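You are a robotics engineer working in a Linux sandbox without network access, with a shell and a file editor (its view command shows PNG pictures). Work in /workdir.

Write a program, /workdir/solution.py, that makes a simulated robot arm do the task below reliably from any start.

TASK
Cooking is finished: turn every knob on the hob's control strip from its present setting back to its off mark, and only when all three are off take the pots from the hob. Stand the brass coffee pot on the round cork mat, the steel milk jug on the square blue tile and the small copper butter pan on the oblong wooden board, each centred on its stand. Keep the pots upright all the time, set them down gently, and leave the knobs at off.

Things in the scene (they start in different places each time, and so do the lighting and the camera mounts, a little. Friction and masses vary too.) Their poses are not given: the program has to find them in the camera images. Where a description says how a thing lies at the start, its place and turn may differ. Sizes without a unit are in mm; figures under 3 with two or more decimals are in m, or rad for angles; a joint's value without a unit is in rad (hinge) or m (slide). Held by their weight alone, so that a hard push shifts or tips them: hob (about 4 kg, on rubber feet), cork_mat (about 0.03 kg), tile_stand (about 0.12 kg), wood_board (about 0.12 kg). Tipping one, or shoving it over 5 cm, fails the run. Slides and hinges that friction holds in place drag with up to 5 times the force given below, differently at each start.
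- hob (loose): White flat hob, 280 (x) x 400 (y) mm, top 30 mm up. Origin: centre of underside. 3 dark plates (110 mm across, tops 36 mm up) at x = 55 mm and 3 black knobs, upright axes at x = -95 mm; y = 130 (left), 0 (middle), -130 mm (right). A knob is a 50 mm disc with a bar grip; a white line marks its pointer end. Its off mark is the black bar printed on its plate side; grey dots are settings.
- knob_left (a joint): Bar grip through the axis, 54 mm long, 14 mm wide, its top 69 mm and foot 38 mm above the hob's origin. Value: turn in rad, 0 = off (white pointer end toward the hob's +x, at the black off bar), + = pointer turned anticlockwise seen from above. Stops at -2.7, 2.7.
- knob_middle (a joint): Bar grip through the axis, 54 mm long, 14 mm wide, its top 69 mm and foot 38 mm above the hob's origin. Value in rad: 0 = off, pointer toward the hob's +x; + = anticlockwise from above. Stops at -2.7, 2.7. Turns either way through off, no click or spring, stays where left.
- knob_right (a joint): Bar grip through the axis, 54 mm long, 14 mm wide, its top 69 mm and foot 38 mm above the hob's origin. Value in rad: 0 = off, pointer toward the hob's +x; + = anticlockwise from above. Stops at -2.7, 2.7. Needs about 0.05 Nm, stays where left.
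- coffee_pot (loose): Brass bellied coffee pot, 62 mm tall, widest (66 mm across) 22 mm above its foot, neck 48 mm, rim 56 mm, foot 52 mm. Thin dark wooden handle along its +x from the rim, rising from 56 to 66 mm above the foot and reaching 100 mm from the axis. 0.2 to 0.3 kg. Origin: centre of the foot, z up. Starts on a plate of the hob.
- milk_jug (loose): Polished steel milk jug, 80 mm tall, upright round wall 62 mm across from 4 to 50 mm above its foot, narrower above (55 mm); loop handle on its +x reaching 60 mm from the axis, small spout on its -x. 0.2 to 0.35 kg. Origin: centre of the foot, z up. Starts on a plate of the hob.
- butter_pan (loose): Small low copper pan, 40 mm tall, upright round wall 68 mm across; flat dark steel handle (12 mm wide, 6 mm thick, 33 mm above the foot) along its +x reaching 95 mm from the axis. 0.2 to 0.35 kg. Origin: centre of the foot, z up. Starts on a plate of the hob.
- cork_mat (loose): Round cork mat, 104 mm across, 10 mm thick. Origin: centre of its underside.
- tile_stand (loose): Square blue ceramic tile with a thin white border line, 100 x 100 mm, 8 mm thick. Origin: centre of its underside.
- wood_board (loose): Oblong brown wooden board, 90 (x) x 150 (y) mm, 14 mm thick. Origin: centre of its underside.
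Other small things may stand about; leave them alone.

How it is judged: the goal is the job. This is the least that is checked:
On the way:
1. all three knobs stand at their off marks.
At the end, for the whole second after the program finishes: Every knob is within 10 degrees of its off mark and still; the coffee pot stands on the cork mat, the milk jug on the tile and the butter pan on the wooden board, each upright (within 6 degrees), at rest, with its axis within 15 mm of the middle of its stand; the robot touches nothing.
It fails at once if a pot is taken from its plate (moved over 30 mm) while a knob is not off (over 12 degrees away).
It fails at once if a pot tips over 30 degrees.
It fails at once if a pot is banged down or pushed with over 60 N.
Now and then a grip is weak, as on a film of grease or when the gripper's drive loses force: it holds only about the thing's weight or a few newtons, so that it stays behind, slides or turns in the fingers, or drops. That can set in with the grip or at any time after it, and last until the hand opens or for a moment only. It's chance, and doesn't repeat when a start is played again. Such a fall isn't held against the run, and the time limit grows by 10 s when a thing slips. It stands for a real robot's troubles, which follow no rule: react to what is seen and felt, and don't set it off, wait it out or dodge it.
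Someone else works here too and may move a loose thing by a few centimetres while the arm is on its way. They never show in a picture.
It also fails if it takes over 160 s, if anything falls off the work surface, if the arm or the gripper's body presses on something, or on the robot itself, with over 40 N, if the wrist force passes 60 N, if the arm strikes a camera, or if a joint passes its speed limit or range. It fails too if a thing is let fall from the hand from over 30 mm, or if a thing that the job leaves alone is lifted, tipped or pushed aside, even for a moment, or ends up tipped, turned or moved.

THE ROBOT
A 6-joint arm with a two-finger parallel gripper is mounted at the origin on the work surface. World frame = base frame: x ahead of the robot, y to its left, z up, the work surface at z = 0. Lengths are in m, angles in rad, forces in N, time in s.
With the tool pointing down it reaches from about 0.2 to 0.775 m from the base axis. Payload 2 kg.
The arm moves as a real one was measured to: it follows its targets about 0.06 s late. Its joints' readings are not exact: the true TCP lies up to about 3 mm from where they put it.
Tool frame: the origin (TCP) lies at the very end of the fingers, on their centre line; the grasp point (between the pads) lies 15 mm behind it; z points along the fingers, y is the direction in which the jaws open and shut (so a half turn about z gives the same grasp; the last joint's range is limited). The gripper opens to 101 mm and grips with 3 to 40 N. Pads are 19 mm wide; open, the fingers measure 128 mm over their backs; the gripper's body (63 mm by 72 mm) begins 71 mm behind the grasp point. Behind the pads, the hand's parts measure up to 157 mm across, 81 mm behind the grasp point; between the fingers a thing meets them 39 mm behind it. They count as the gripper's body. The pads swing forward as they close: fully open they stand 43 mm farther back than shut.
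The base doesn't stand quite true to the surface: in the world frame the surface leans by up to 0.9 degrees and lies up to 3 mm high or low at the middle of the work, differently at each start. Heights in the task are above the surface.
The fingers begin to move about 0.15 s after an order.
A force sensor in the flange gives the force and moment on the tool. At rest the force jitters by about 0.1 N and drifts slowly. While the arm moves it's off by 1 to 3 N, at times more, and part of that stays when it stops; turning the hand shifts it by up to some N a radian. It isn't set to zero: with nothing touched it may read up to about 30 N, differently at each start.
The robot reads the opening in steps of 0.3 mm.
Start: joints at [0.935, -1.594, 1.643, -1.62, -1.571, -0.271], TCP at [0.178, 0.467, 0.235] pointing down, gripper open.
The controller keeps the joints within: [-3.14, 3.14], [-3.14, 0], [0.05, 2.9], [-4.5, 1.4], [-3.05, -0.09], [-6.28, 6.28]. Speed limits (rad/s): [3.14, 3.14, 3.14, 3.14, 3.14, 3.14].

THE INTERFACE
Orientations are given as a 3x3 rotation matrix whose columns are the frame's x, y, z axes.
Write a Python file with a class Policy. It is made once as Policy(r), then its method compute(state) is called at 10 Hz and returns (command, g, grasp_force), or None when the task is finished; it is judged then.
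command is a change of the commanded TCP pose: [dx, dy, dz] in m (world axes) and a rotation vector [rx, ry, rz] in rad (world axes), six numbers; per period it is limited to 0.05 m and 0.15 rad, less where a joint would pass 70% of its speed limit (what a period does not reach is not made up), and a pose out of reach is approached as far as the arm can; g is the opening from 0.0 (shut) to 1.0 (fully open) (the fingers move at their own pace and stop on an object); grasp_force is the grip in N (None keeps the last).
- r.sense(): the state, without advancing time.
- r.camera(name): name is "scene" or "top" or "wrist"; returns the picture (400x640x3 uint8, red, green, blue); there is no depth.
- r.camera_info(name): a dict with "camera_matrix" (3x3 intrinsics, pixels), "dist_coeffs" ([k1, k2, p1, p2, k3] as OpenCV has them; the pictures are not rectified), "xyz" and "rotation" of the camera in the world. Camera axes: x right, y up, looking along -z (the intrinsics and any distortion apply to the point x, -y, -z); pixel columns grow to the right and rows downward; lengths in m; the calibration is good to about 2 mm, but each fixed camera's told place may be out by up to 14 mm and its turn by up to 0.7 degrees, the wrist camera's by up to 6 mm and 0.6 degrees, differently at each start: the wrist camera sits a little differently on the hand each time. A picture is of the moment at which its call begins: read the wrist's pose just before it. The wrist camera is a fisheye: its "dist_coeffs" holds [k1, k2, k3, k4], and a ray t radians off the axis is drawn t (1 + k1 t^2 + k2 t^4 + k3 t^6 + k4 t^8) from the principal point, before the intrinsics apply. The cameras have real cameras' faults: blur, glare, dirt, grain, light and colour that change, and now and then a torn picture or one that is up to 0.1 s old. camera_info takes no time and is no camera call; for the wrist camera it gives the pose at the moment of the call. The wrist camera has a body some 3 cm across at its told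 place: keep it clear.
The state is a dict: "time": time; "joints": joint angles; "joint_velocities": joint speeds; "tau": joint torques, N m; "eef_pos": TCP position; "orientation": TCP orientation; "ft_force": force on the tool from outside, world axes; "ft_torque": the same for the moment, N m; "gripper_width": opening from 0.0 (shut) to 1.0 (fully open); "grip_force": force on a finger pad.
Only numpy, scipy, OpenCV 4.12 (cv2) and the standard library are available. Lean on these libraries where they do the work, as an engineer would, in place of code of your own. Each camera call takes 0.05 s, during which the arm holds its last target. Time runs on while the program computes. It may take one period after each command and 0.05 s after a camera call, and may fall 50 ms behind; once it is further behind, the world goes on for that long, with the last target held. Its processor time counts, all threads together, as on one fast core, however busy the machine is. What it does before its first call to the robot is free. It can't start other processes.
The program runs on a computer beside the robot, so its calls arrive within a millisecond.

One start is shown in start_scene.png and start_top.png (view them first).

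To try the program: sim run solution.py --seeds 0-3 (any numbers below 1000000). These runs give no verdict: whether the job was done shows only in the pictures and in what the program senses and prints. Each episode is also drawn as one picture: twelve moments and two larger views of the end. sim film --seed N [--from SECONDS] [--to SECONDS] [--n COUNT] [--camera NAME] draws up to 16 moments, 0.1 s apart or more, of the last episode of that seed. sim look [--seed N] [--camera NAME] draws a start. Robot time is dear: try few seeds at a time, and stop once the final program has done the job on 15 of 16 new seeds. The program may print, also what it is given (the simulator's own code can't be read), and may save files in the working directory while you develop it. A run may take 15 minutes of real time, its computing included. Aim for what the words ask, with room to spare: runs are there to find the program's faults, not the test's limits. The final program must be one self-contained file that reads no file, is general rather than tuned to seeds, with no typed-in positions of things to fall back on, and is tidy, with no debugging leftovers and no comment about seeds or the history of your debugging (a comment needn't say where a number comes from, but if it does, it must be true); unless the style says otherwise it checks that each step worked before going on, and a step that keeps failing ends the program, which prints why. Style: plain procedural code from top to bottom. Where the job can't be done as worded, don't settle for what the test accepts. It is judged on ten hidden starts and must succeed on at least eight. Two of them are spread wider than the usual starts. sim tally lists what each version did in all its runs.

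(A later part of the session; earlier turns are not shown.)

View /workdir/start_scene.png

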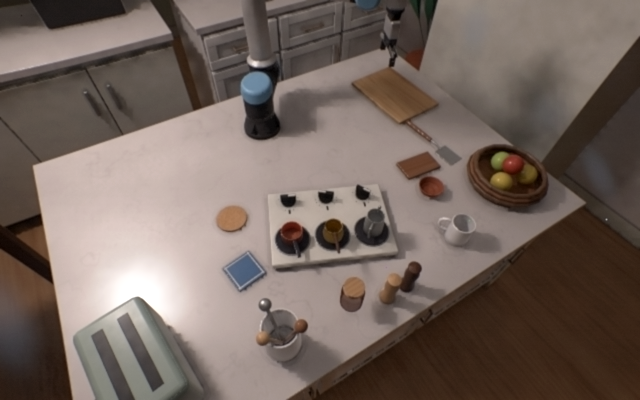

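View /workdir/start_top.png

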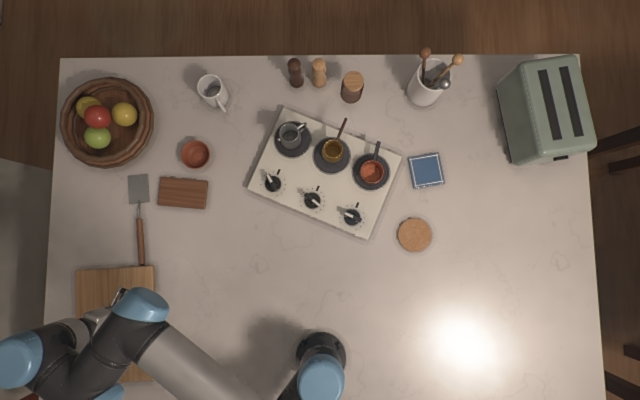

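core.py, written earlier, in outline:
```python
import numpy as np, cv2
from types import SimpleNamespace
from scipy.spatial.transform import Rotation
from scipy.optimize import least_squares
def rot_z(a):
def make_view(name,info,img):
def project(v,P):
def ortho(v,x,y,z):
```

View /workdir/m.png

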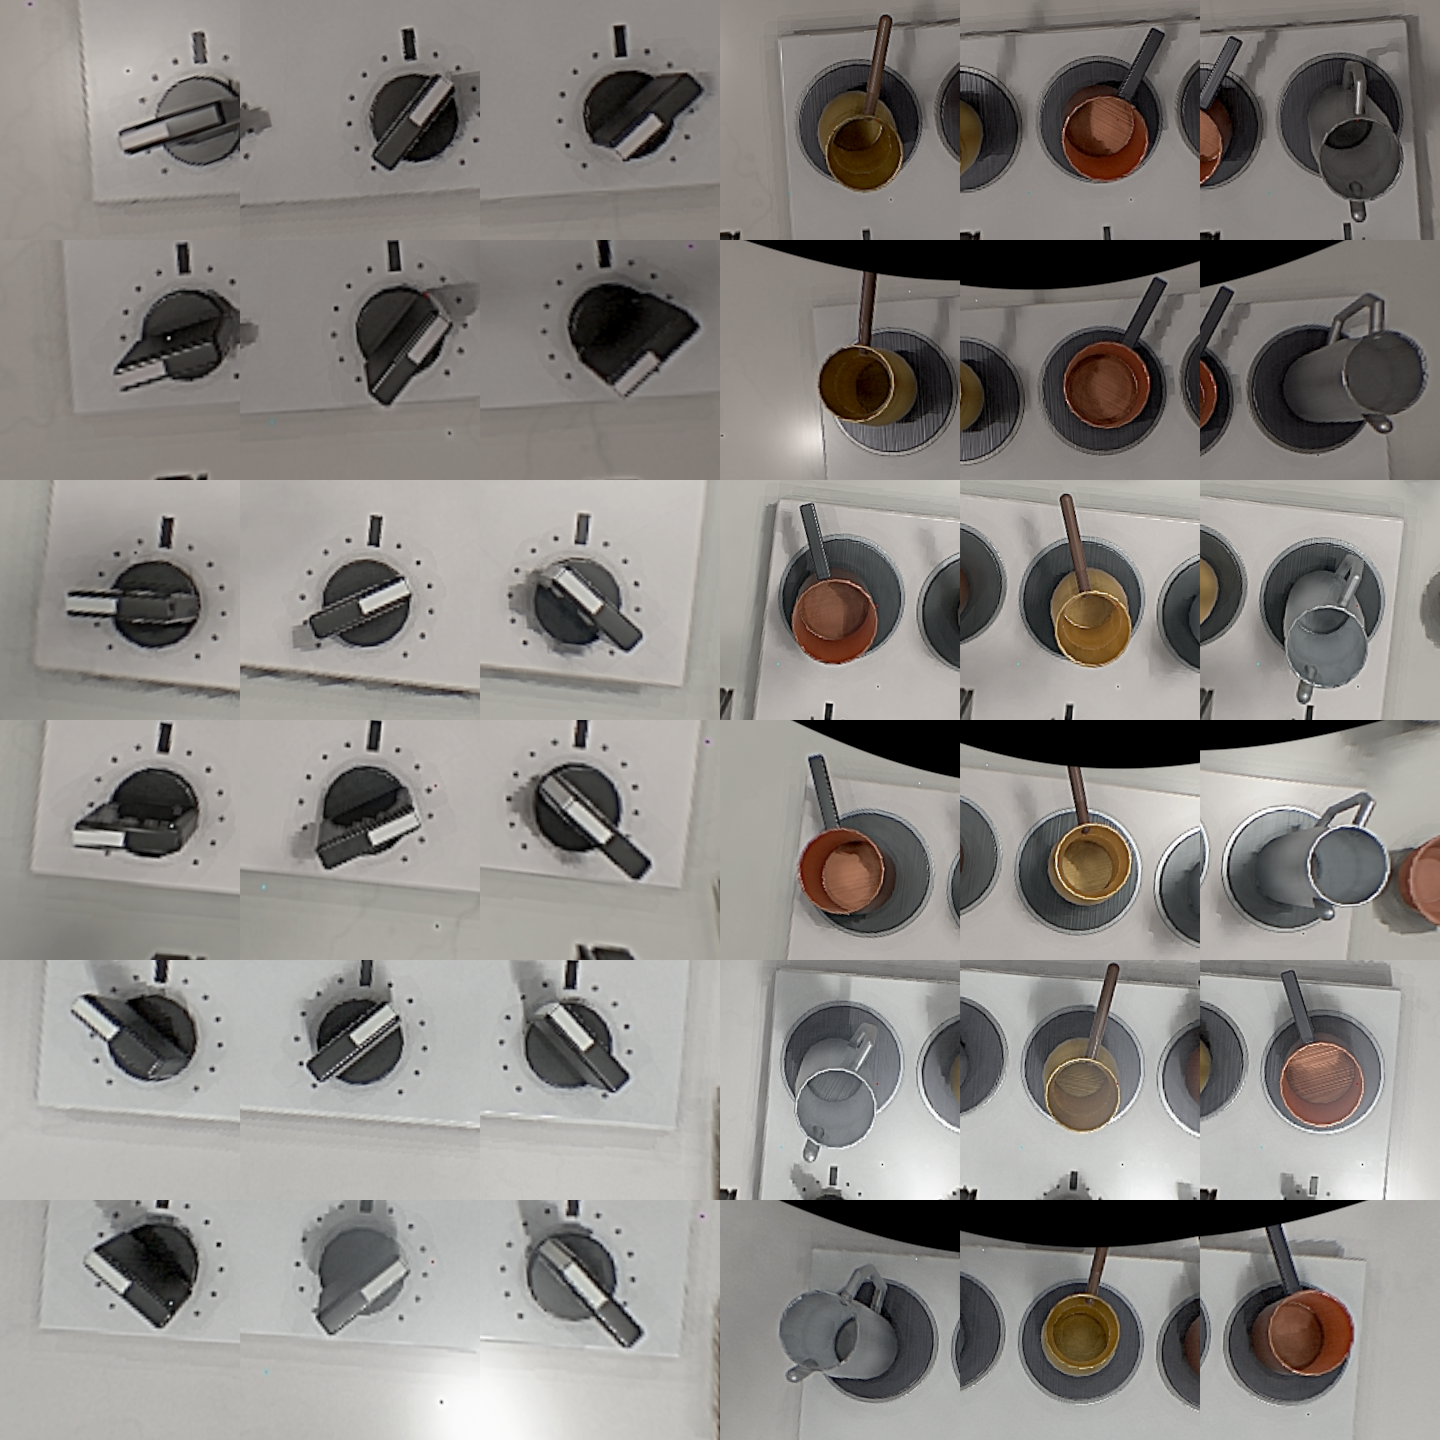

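```bash
cd /workdir; cat > vis.py <<'E'
import numpy as np, cv2
from types import SimpleNamespace
from scipy.spatial.transform import Rotation
from scipy.optimize import least_squares
from scipy.ndimage import map_coordinates
from core import rot_z, project, ortho, find_hob, ROW
KNOB_X,PLATE_X=-.095,.055
def make_view(name,info,img):
    K,D=np.array(info['camera_matrix']),np.array(info['dist_coeffs'],float)
    if name!='wrist': img=cv2.undistort(img,K,D)
    soft=cv2.GaussianBlur(np.sqrt(img.astype(np.float32)),(0,0),.7)
    gx,gy=cv2.Sobel(soft,-1,1,0),cv2.Sobel(soft,-1,0,1)
    ones=np.ones((1,3))
    xx,yy,xy=(cv2.transform(a,ones) for a in (gx*gx,gy*gy,gx*gy))
    power=xx+yy
    norm=power+.3*cv2.GaussianBlur(power,(0,0),4)+8*np.median(power[::4,::4])+.5
    field=np.dstack([(xx-yy)/norm,2*xy/norm])
    R,t=np.array(info['rotation'])*[1,-1,-1],np.array(info['xyz'],float)
    return SimpleNamespace(name=name,img=img,soft=soft,field=field,K=K,D=D,R=R,t=t,told=(R,t))
def remount(v,eye):
    R,t=v.told
    v.R,v.t=R@Rotation.from_rotvec(eye[3:]).as_matrix(),t+R@eye[:3]
def sample(img,uv):
    flat=uv.reshape(-1,uv.shape[-2],2).astype(np.float32)
    return cv2.remap(img,flat,None,cv2.INTER_LINEAR).reshape(uv.shape[:-1]+img.shape[2:])
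def rings(profile,x=0,y=0):
    a=np.linspace(0,2*np.pi,48,endpoint=False)
    return np.vstack([np.c_[x+r*np.cos(a),y+r*np.sin(a),z+0*a] for r,z in profile])
def box(x0,x1,y0,y1,*zs):
    return np.array([(x,y,z) for x in (x0,x1) for y in (y0,y1) for z in zs])
def turn(pose):
    return Rotation.from_rotvec([*pose[4:6],0]).as_matrix()@rot_z(pose[3]) if len(pose)>4 else rot_z(pose[3])
def to_world(pose,P): return np.asarray(P)@turn(pose).T+pose[:3]
def outline(v,parts,pose,step=.004):
    cam=(v.t-pose[:3])@turn(pose); pts,tans=[],[]
    for part in parts:
        flat=(part[:,:2]-cam[:2])/(cam[2]-part[:,2:])
        hull=part[cv2.convexHull(flat.astype(np.float32),returnPoints=False)[:,0]]
        side=np.roll(hull,-1,0)-hull
        flat=(hull[:,:2]-cam[:2])/(cam[2]-hull[:,2:])*cam[2]
        length=np.linalg.norm(np.roll(flat,-1,0)-flat,axis=1); ends=np.cumsum(length)
        s=np.arange(step/2,ends[-1],step); i=np.searchsorted(ends,s)
        pts.append(hull[i]+side[i]*(1-(ends[i]-s)/length[i])[:,None]); tans.append(side[i]/np.linalg.norm(side[i],axis=1)[:,None])
    return np.vstack(pts),np.vstack(tans)
def image_edges(v,pose,P,T):
    uv=project(v,to_world(pose,P)); d=project(v,to_world(pose,P+1e-3*T))-uv
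    n=np.c_[-d[:,1],d[:,0]]/(np.linalg.norm(d,axis=1)[:,None]+1e-9)
    return uv,n
def visible(v,uv):
    ok=(uv[...,0]>3)&(uv[...,0]<636)&(uv[...,1]>3)&(uv[...,1]<396)
    if v.name=='wrist': ok&=(uv[...,1]<235)|(abs(uv[...,0]-330)>175)
    return ok
def find_edges(v,parts,pose,reach,step=.003):
    P,T=outline(v,parts,pose,step); uv,n=image_edges(v,pose,P,T)
    s=np.arange(-reach-1,reach+1.01,.25)
    prof=sample(v.soft,uv[:,None]+s[:,None]*n[:,None]).mean(2)
    g=(prof[:,8:]-prof[:,:-8]); s=s[4:-4]
    k=(g*np.exp(-.5*(s/reach)**2)).argmax(1); best=g[np.arange(len(g)),k]
    ok=visible(v,uv)&(k>0)&(k<len(s)-1)&(best>.4)
    return P[ok],(uv+s[k,None]*n)[ok],n[ok]
MARK=(.035,.050,.003)
DISCS=[rings([(.025,.031),(.025,.038)],KNOB_X,y) for y in ROW]
PLATES=[rings([(.055,.030),(.055,.036)],PLATE_X,y) for y in ROW]
MARKS=[box(KNOB_X+MARK[0],KNOB_X+MARK[1],y-MARK[2],y+MARK[2],.030) for y in ROW]
def search(v,parts,pose,span,res,yaws=(0,),step=.005):
    a=np.arange(-span,span+1e-6,res); shift=np.stack(np.meshgrid(a,a,[0]),-1).reshape(-1,3); best=(-9,pose)
    for dyaw in yaws:
        q=pose.copy(); q[3]+=dyaw
        P,T=outline(v,parts,q,step); uv,n=image_edges(v,q,P,T)
        uv=project(v,to_world(q,P)+shift[:,None])
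        want=np.c_[n[:,0]**2-n[:,1]**2,2*n[:,0]*n[:,1]]
        s=((sample(v.field,uv)*want).sum(2)*visible(v,uv)).mean(1)
        q[:3]+=shift[s.argmax()]
        if s.max()>best[0]: best=(s.max(),q)
    return best
def calibrate(views,hob,parts,verbose=False):
    x=np.r_[hob[:4],0,0,np.zeros(6)]
    starts=[search(v,DISCS+PLATES+MARKS,hob,.03,.002,np.radians([-3,-1.5,0,1.5,3]),.008)[1] for v in views]
    sig=np.r_[1,1,.004,1,.008,.008,[.004]*3,[.006]*3]; x0=x.copy()
    for it,reach in enumerate((5,4,3,2)):
        found=[find_edges(v,parts,st if it==0 else x[:6],reach) for v,st in zip(views,starts)]
        def res(x):
            out=[]
            for v,(P,uv,n) in zip(views,found):
                remount(v,x[6:]); out.append(((project(v,to_world(x[:6],P))-uv)*n).sum(1))
            return np.r_[np.concatenate(out),(x-x0)/sig]
        sol=least_squares(res,x,loss='soft_l1' if it==0 else 'cauchy',f_scale=.7,x_scale=.01,max_nfev=15); x=sol.x; r=res(x)
    return x,np.median(abs(r))
def draw(v,parts,pose,im=None,s=2,col=(0,255,0)):
    if im is None: im=cv2.resize((255*(v.img[...,::-1]/255.)**.7).astype(np.uint8),None,fx=s,fy=s,interpolation=cv2.INTER_CUBIC)
    P,T=outline(v,parts,pose,.004)
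    for u in project(v,to_world(pose,P)):
        x,y=np.round((u+.5)*s-.5).astype(int)
        if 0<=x<im.shape[1] and 0<=y<im.shape[0]: im[y,x]=col
    return im
import pickle
def load(k):
    L=pickle.load(open('data/p%d.pkl'%k,'rb'))
    return {(l[4] if l[0]=='wrist' else l[0]):make_view(l[0],l[2],np.median(l[3],0).astype(np.uint8)) for l in L}
E
cat > t2.py <<'E'
from vis import *
import time
np.set_printoptions(precision=1,suppress=True,linewidth=150)
rows=[]
for k in (1,2,3):
  V=load(k); s,h=find_hob(V['top'])
  for tags in (['c1','c2','c3','c4'],['ovL','ovR','c3','c4','k2'],['ovL','ovR','c1','c2','c3','c4','k2','p1']):
    for nm,parts in (('DM',DISCS+MARKS),('DPM',DISCS+PLATES+MARKS)):
      vs=[V[t] for t in tags]
      for v in vs: remount(v,np.zeros(6))
      t=time.process_time(); x,r=calibrate(vs,h,parts)
      print(k,len(tags),nm,x*1e3,round(r,2),round(time.process_time()-t,2))
  row=[]
  for tag in ('c3','c4'):
    a=np.arange(130,-140,-.5)*1e-3; b=np.arange(70,-70,-.5)*1e-3
    P=np.stack(np.broadcast_arrays(a[:,None],b[None],.030),-1)
    im=sample(V[tag].img,project(V[tag],to_world(x[:6],P)))[...,::-1].copy()
    im=(255*(im/255.)**.6).astype(np.uint8)
    for q in outline(V[tag],[DISCS[1],PLATES[1],MARKS[1]],x[:6])[0]:
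        cam=(V[tag].t-x[:3])@turn(x[:6]); q=cam+(q-cam)*(cam[2]-.03)/(cam[2]-q[2]); im[int(round((.13-q[0])/.0005)),int(round((.07-q[1])/.0005))]=(0,255,0)
    rows.append(im)
cv2.imwrite('m.png',np.hstack(rows))
E
python3 t2.py
```

View /workdir/m.png

```text
1 4 DM [531.8   2.1   2.   70.5  -2.8 -49.4   1.   -1.2   6.8   1.7   0.    0.2] 0.28 3.88
1 4 DPM [530.7   2.1   0.9  70.7 -10.5  -0.3   0.9   0.6   5.    4.3   0.1   1.7] 0.26 4.39
1 5 DM [531.1   2.1   2.2  74.8  -0.6 -26.9   0.2  -0.5   4.4   0.6   3.3  -3.1] 0.27 3.98
1 5 DPM [531.    2.3   1.2  75.9  -4.4  -5.9  -0.1   0.3   4.3   2.4   3.9  -1.4] 0.27 5.23
Traceback (most recent call last):
  File "/workdir/t2.py", line 11, in <module>
    t=time.process_time(); x,r=calibrate(vs,h,parts)
                               ~~~~~~~~~^^^^^^^^^^^^
  File "/workdir/vis.py", line 87, in calibrate
    sol=least_squares(res,x,loss='soft_l1' if it==0 else 'cauchy',f_scale=.7,x_scale=.01,max_nfev=15); x=sol.x; r=res(x)
  File "/workdir/vis.py", line 85, in res
    remount(v,x[6:]); out.append(((project(v,to_world(x[:6],P))-uv)*n).sum(1))
                                   ~~~~~~~^^^^^^^^^^^^^^^^^^^^^
  File "/workdir/core.py", line 15, in project
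    if v.name=='wrist': uv=cv2.fisheye.distortPoints(xy[None],v.K,v.D)[0]
                           ~~~~~~~~~~~~~~~~~~~~~~~~~~~~~~~~~~~~~~~~~~~^^^
TypeError: 'NoneType' object is not subscriptable
```

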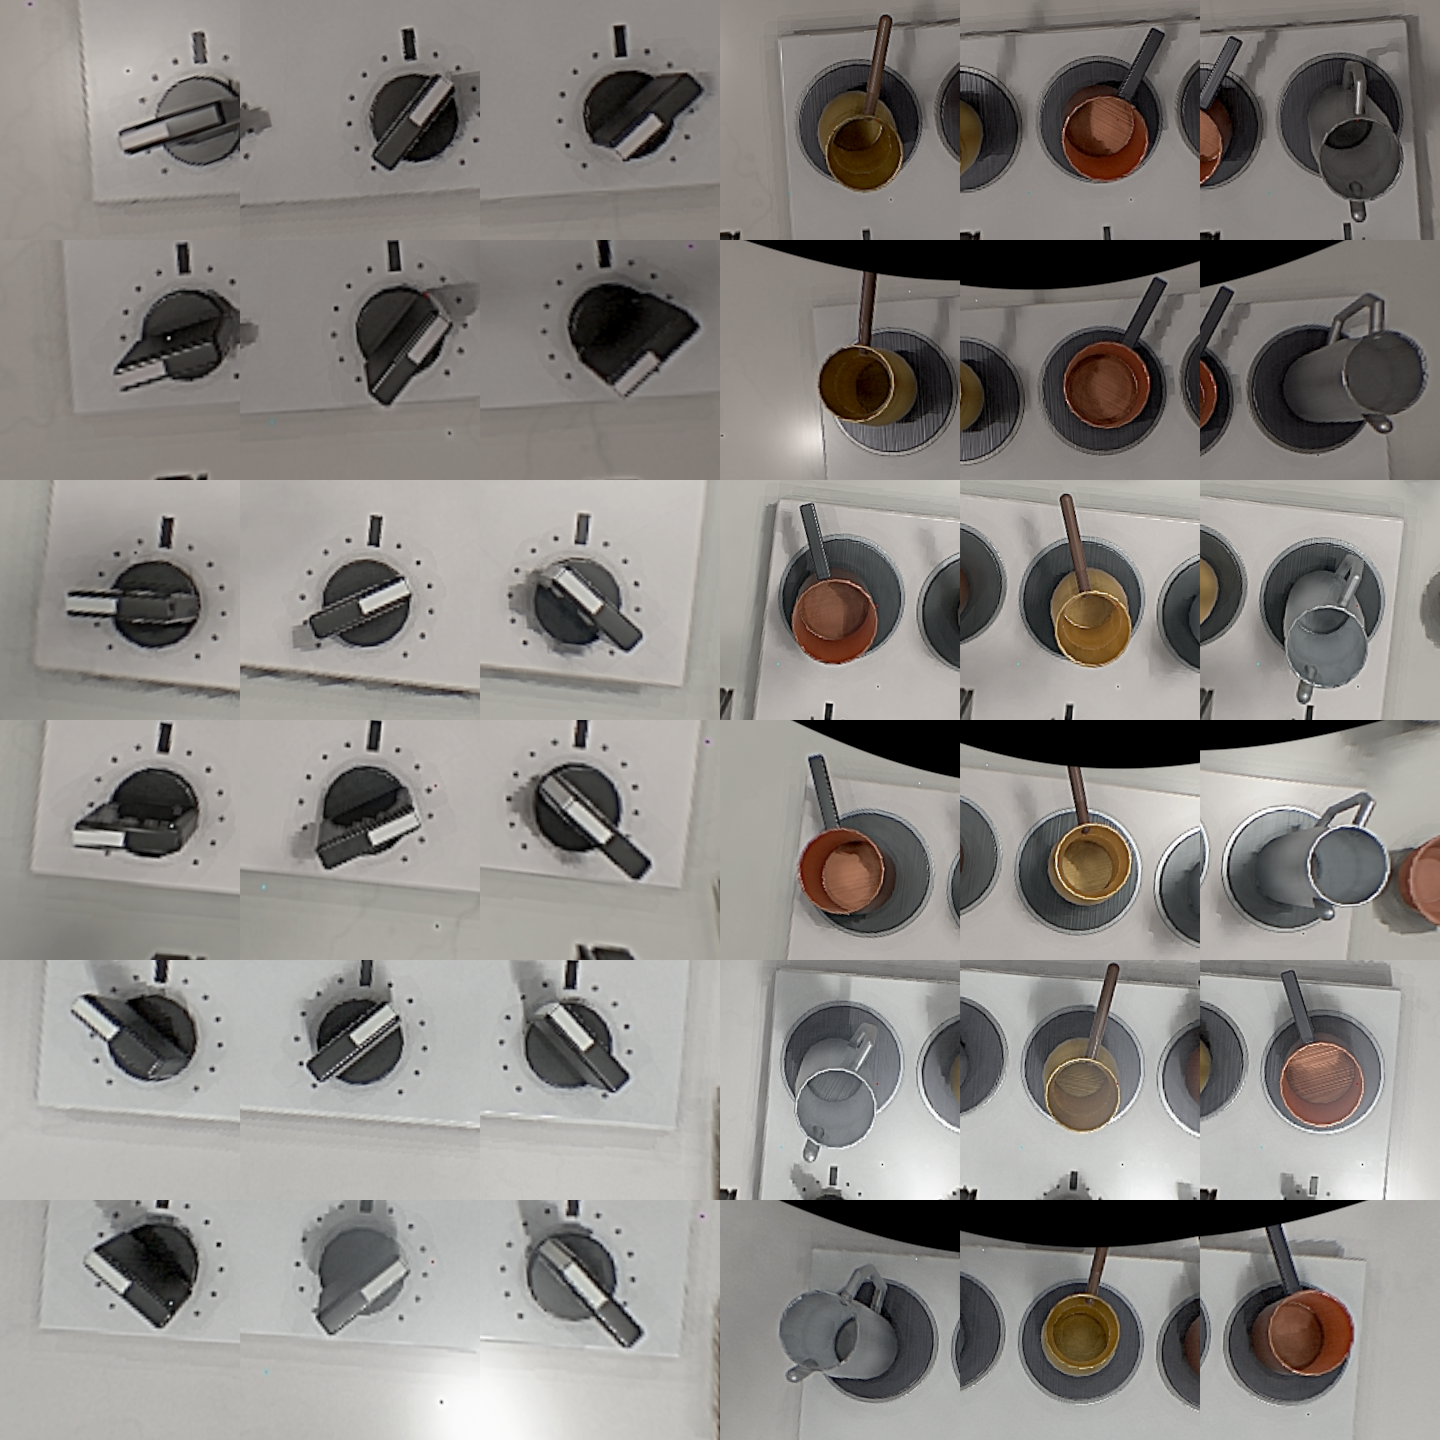

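```bash
cd /workdir; export OMP_NUM_THREADS=1 OPENBLAS_NUM_THREADS=1; sed -i "s/if v.name=='wrist': uv=cv2/if v.name=='wrist' and len(xy): uv=cv2/" core.py; sed -i 's/^KNOB_X,PLATE_X/cv2.setNumThreads(1)\nKNOB_X,PLATE_X/' vis.py;  python3 t2.py
```

View /workdir/m.png

```text
1 4 DM [531.8   2.1   2.   70.5  -2.8 -49.4   1.   -1.2   6.8   1.7   0.    0.2] 0.28 0.92
1 4 DPM [530.7   2.1   0.9  70.7 -10.5  -0.3   0.9   0.6   5.    4.3   0.1   1.7] 0.26 1.02
1 5 DM [531.1   2.1   2.2  74.8  -0.6 -26.9   0.2  -0.5   4.4   0.6   3.3  -3.1] 0.27 1.06
1 5 DPM [531.    2.3   1.2  75.9  -4.4  -5.9  -0.1   0.3   4.3   2.4   3.9  -1.4] 0.27 1.17
1 8 DM [531.3   2.1   2.4  74.1  -0.8 -33.3   0.3  -0.7   4.7   0.5   3.1  -2.7] 0.27 1.62
1 8 DPM [530.9   2.3   1.3  76.   -6.   -3.9   0.    0.3   4.2   2.    3.7  -1.8] 0.26 1.82
2 4 DM [ 586.8  -35.9    0.4 -113.1    2.5  -66.5   -2.4    1.7    6.9    7.7    1.1    1.5] 0.28 0.76
2 4 DPM [ 585.3  -36.2    0.7 -130.    10.9   -2.1   -1.9    3.7    2.6    8.5   -5.1   17.7] 0.26 0.91
2 5 DM [ 586.1  -36.1    0.6 -120.5    4.3  -44.3   -2.4    1.9    4.3    5.6   -1.1    8.5] 0.28 0.97
2 5 DPM [ 585.4  -36.     0.7 -120.6   10.3   -7.1   -2.4    3.4    2.1    6.5   -1.3    8.7] 0.26 1.05
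2 8 DM [ 586.3  -36.1    0.6 -120.4    3.3  -50.8   -2.3    1.6    4.9    5.7   -1.1    8.4] 0.28 1.55
2 8 DPM [ 585.4  -36.     0.7 -120.2   10.4   -7.3   -2.2    3.3    2.2    6.5   -1.4    8.3] 0.26 1.75
3 4 DM [558.3 -91.6  -0.3 -77.3  -3.9 -37.2  -0.8  -2.6  -1.2   6.3  -7.5  -0.6] 0.48 0.91
3 4 DPM [557.7 -92.2  -0.8 -90.7  -5.8  -4.7   0.3  -1.5  -2.7   7.7 -13.4   9.9] 0.29 1.07
3 5 DM [557.8 -91.9  -0.7 -82.9  -5.9 -25.7  -0.6  -3.8  -2.4   2.1  -9.6   3.8] 0.45 1.14
3 5 DPM [557.7 -92.   -0.7 -83.7  -5.2  -4.4  -0.4  -1.9  -3.5   5.2 -10.2   3.7] 0.26 1.15
3 8 DM [558.  -91.8  -0.6 -82.7  -5.9 -30.9  -0.4  -3.5  -1.9   3.2  -9.9   4. ] 0.47 1.76
3 8 DPM [557.7 -91.9  -0.7 -83.4  -5.1  -5.7  -0.1  -2.1  -3.5   4.7 -10.5   3.1] 0.27 1.74
```

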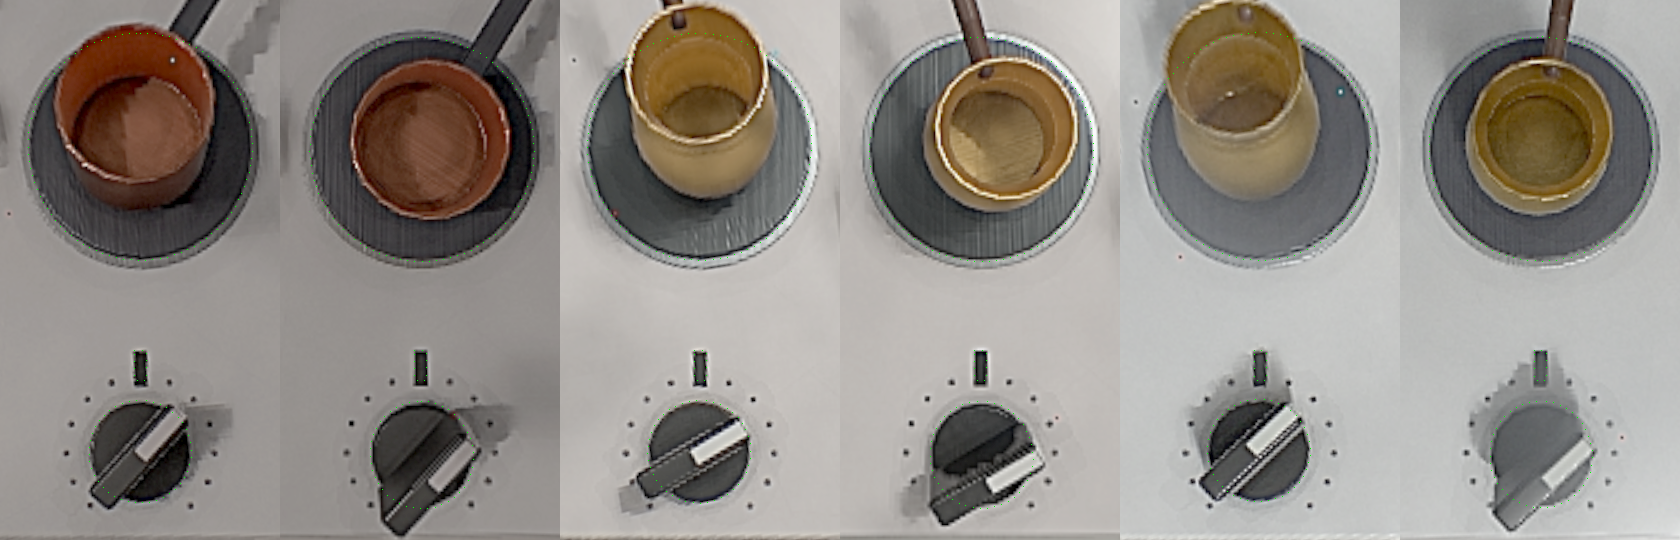

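```bash
cd /workdir; export OMP_NUM_THREADS=1 OPENBLAS_NUM_THREADS=1; sed -i 's/^MARK=.*/MARK=(.032,.050,.003)/; s/(.055,.030),(.055,.036)/(.055,.032),(.055,.036)/' vis.py
cat >> vis.py <<'E'
def calib(V):
    s,h=find_hob(V['top']); x,r=calibrate([V[t] for t in ('ovL','ovR','c3','c4')],h,DISCS+PLATES+MARKS)
    for v in V.values():
        if v.name=='wrist': remount(v,x[6:])
    return x[:6]
BAR=[box(-.027,.027,-.007,.007,.069),box(.002,.027,-.0042,.0042,.069)]
def knob_angle(v,hob,i):
    c=to_world(hob,[KNOB_X,ROW[i],0]); a=np.radians(np.arange(-180,180,3))
    u=np.linspace(.005,.024,10)
    def mean(us,ws):
        P=np.array([(x,w,.069) for x in us for w in ws])
        return sample(v.soft,project(v,np.array([P@rot_z(hob[3]+t).T for t in a])+c)).mean((1,2))
    s=mean(u,(-.002,0,.002))-.6*mean(-u,(-.002,0,.002))-.4*mean(u,(-.006,.006))
    t=a[s.argmax()]
    sc,q=search(v,BAR,np.r_[c,hob[3]+t],.002,.0005,np.radians(np.arange(-10,10.1,1)),.002)
    return q[3]-hob[3],t,s.max(),sc,q[:2]-c[:2]
POTS={'coffee':dict(body=[(.026,0),(.031,.01),(.033,.022),(.031,.032),(.028,.062)],handle=[np.array([(.03,.004,.056),(.03,-.004,.056),(.1,.004,.066),(.1,-.004,.066)])]),
'jug':dict(body=[(.029,0),(.031,.004),(.031,.05),(.0275,.08)],handle=[box(.03,.052,-.004,.004,.072),rings([(.0045,.08)],-.036)]),
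'pan':dict(body=[(.033,0),(.034,.004),(.034,.04)],handle=[box(.036,.095,-.006,.006,.030,.036)])}
def pot_parts(n):
    b=POTS[n]['body']; return [rings(b),rings(b[-1:]),rings([(b[-1][0]-.002,b[-1][1])])]
E
cat > t3.py <<'E'
from vis import *
import time
np.set_printoptions(precision=1,suppress=True,linewidth=150)
rows=[]
ID={1:('coffee','pan','jug'),2:('pan','coffee','jug'),3:('jug','coffee','pan')}
for k in (1,2,3):
  V=load(k); hob=calib(V)
  for i in range(3):
    print(k,i,[(t,)+tuple(np.round([np.degrees(r[0]),np.degrees(r[1]),r[2],r[3]],2).tolist()) for t in ('ovL','c3','c4','k2') for r in [knob_angle(V[t],hob,i)]])
  for i in range(3):
    for t in ('c4','p%d'%i,'c3','ovL' if i else 'ovR'):
      q=np.r_[to_world(hob,[PLATE_X,ROW[i],.036]),0]; o=''
      for n in POTS:
        t0=time.process_time()
        s,p=search(V[t],pot_parts(n),q,.04,.002); s,p=search(V[t],pot_parts(n),p,.003,.0005,step=.003)
        o+=' %s %.2f'%(n,s)
        if n==ID[k][i]:
          sh,p=search(V[t],POTS[n]['handle'],p,0,1,np.radians(np.arange(-180,180,3)),.003); pp=p; o+='* %s h %.2f %.0f'%((p-q)[:2]*1e3,sh,np.degrees(p[3]))
      print(k,i,t,o,round(time.process_time()-t0,2))
      n=ID[k][i]; im=draw(V[t],pot_parts(n)+POTS[n]['handle'],pp,s=2); im=cv2.copyMakeBorder(im,150,150,150,150,0); u=(project(V[t],pp[:3]+[.02,0,.04])*2).astype(int)+150
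      rows.append(im[u[1]-130:u[1]+130,u[0]-110:u[0]+110])
cv2.imwrite('m.png',np.vstack([np.hstack(rows[i:i+6]) for i in range(0,36,6)]))
E
python3 t3.py
```

View /workdir/m.png

```text
1 0 [('ovL', 107.0, 102.0, 5.23, 0.5), ('c3', 103.0, 102.0, 5.08, 0.64), ('c4', 99.0, 102.0, 5.17, 0.5), ('k2', 103.0, 105.0, 4.66, 0.55)]
1 1 [('ovL', -49.0, -42.0, 4.65, 0.53), ('c3', -43.0, -42.0, 5.95, 0.46), ('c4', -47.0, -42.0, 5.56, 0.5), ('k2', -43.0, -45.0, 5.42, 0.54)]
1 2 [('ovL', 133.0, 129.0, 4.36, 0.33), ('c3', 129.0, 129.0, 6.69, 0.47), ('c4', 134.0, 126.0, 5.75, 0.44), ('k2', -187.0, -177.0, 3.95, 0.0)]
1 0 c4  coffee 0.69* [2.  6.5] h 0.40 -6 jug 0.40 pan 0.39 0.04
1 0 p0  coffee 0.65* [1.5 6.5] h 0.47 -9 jug 0.40 pan 0.45 0.05
1 0 c3  coffee 0.43* [2.5 6. ] h 0.13 174 jug 0.28 pan 0.25 0.05
1 0 ovR  coffee 0.65* [2. 5.] h 0.71 -6 jug 0.53 pan 0.37 0.05
1 1 c4  coffee 0.52 jug 0.60 pan 0.77* [0.5 1.5] h 0.67 -27 0.08
1 1 p1  coffee 0.46 jug 0.53 pan 0.69* [0.5 2. ] h 0.51 -27 0.08
1 1 c3  coffee 0.49 jug 0.50 pan 0.70* [0.5 2. ] h 0.14 -27 0.08
1 1 ovL  coffee 0.48 jug 0.52 pan 0.67* [0. 2.] h 0.61 -27 0.08
1 2 c4  coffee 0.42 jug 0.65* [ 0.5 -2.5] h 0.55 -3 pan 0.50 0.05
1 2 p2  coffee 0.44 jug 0.57* [ 0.5 -1. ] h 0.16 177 pan 0.46 0.04
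1 2 c3  coffee 0.42 jug 0.60* [ 0.5 -1.5] h 0.15 -114 pan 0.49 0.05
1 2 ovL  coffee 0.54 jug 0.63* [ 1. -2.] h 0.29 -6 pan 0.24 0.05
2 0 [('ovL', 96.0, 96.0, 7.58, 0.5), ('c3', 93.0, 93.0, 5.7, 0.46), ('c4', 90.0, 96.0, 6.72, 0.5), ('k2', 94.0, 96.0, 4.51, 0.5)]
2 1 [('ovL', -63.0, -57.0, 6.96, 0.46), ('c3', -60.0, -60.0, 7.76, 0.44), ('c4', -61.0, -63.0, 7.53, 0.49), ('k2', -60.0, -63.0, 7.45, 0.5)]
2 2 [('ovL', 48.0, 54.0, 6.19, 0.44), ('c3', 53.0, 51.0, 6.76, 0.44), ('c4', 54.0, 54.0, 7.64, 0.46), ('k2', 56.0, 54.0, 6.78, 0.39)]
2 0 c4  coffee 0.47 jug 0.54 pan 0.71* [-3.5  8. ] h 0.51 15 0.07
2 0 p0  coffee 0.42 jug 0.54 pan 0.68* [-5.  8.] h 0.31 12 0.07
2 0 c3  coffee 0.45 jug 0.42 pan 0.54* [-4.   7.5] h 0.07 111 0.07
2 0 ovR  coffee 0.46 jug 0.54 pan 0.70* [-4.   7.5] h 0.64 15 0.07
2 1 c4  coffee 0.75* [ 1.5 -6. ] h 0.33 12 jug 0.54 pan 0.51 0.04
2 1 p1  coffee 0.70* [ 1. -5.] h 0.53 12 jug 0.42 pan 0.46 0.04
2 1 c3  coffee 0.52* [ 1.5 -5. ] h 0.10 -93 jug 0.40 pan 0.35 0.04
2 1 ovL  coffee 0.59* [ 1. -7.] h 0.71 12 jug 0.41 pan 0.32 0.04
2 2 c4  coffee 0.57 jug 0.59* [-1.  0.] h 0.41 -24 pan 0.44 0.04
2 2 p2  coffee 0.41 jug 0.56* [-1.   0.5] h 0.16 -24 pan 0.43 0.04
2 2 c3  coffee 0.62 jug 0.65* [-1.   0.5] h 0.12 -165 pan 0.46 0.04
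2 2 ovL  coffee 0.55 jug 0.58* [-1.5 -3.5] h 0.37 -18 pan 0.27 0.04
3 0 [('ovL', 55.0, 60.0, 7.32, 0.47), ('c3', 50.0, 57.0, 6.58, 0.5), ('c4', 53.0, 57.0, 5.92, 0.44), ('k2', 60.0, 60.0, 4.52, 0.36)]
3 1 [('ovL', -53.0, -51.0, 5.95, 0.39), ('c3', -47.0, -48.0, 7.29, 0.5), ('c4', -49.0, -48.0, 4.19, 0.4), ('k2', -48.0, -48.0, 6.94, 0.49)]
3 2 [('ovL', 42.0, 51.0, 5.55, 0.35), ('c3', 46.0, 48.0, 7.64, 0.48), ('c4', 47.0, 51.0, 7.1, 0.56), ('k2', 47.0, 51.0, 3.98, 0.46)]
3 0 c4  coffee 0.34 jug 0.54* [-5.   9.5] h 0.37 -30 pan 0.39 0.04
3 0 p0  coffee 0.55 jug 0.61* [-6.   9.5] h 0.22 -27 pan 0.44 0.04
3 0 c3  coffee 0.25 jug 0.16* [-41.  -19.5] h 0.13 75 pan 0.35 0.04
3 0 ovR  coffee 0.57 jug 0.60* [-5.5  9. ] h 0.28 -33 pan 0.28 0.04
3 1 c4  coffee 0.75* [0. 3.] h 0.20 -15 jug 0.58 pan 0.54 0.04
3 1 p1  coffee 0.63* [0.  3.5] h 0.29 -15 jug 0.37 pan 0.40 0.04
3 1 c3  coffee 0.36* [0.5 3. ] h 0.11 135 jug 0.32 pan 0.29 0.04
3 1 ovL  coffee 0.56* [0.5 1. ] h 0.63 -12 jug 0.38 pan 0.28 0.05
3 2 c4  coffee 0.46 jug 0.54 pan 0.73* [4.5 2. ] h 0.30 18 0.11
3 2 p2  coffee 0.44 jug 0.54 pan 0.69* [4. 3.] h 0.29 18 0.09
3 2 c3  coffee 0.50 jug 0.55 pan 0.73* [4.5 2.5] h 0.04 33 0.1
3 2 ovL  coffee 0.49 jug 0.21 pan 0.77* [4.5 0. ] h 0.57 18 0.1
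```

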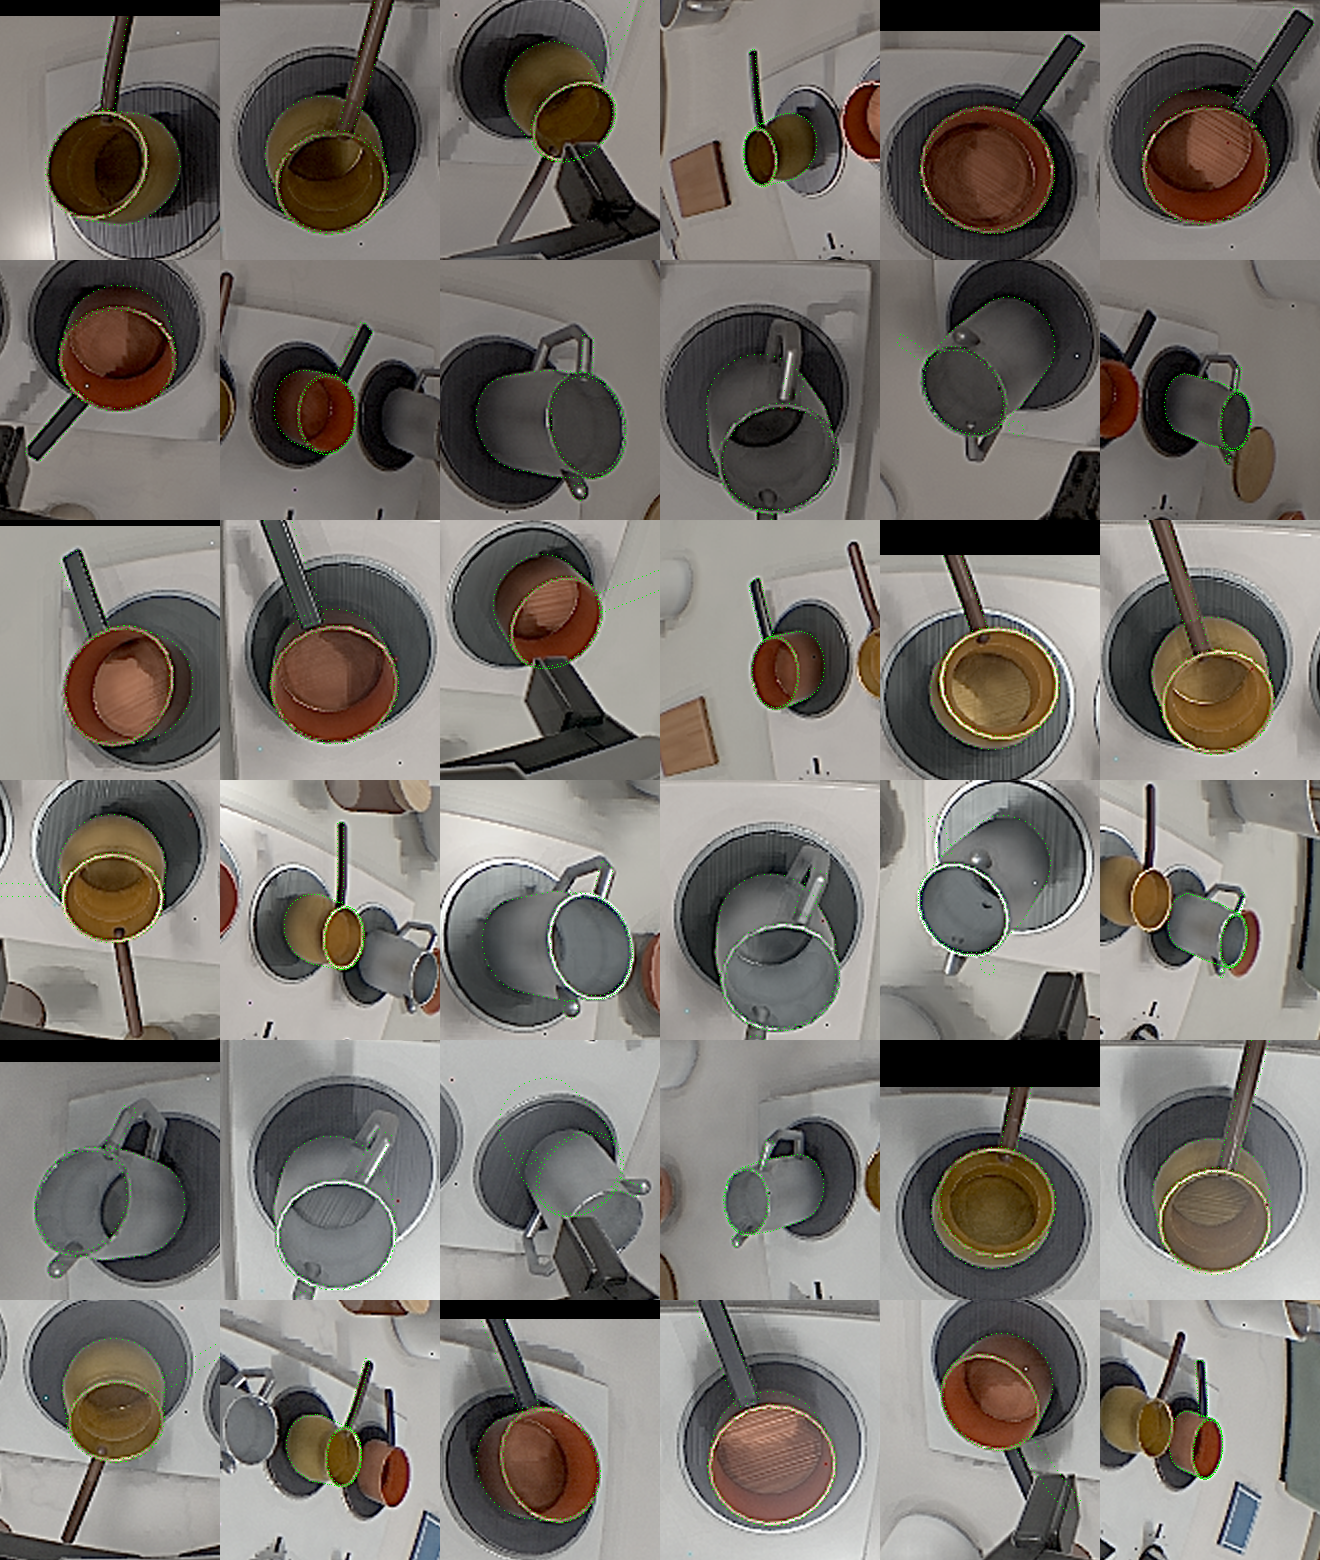

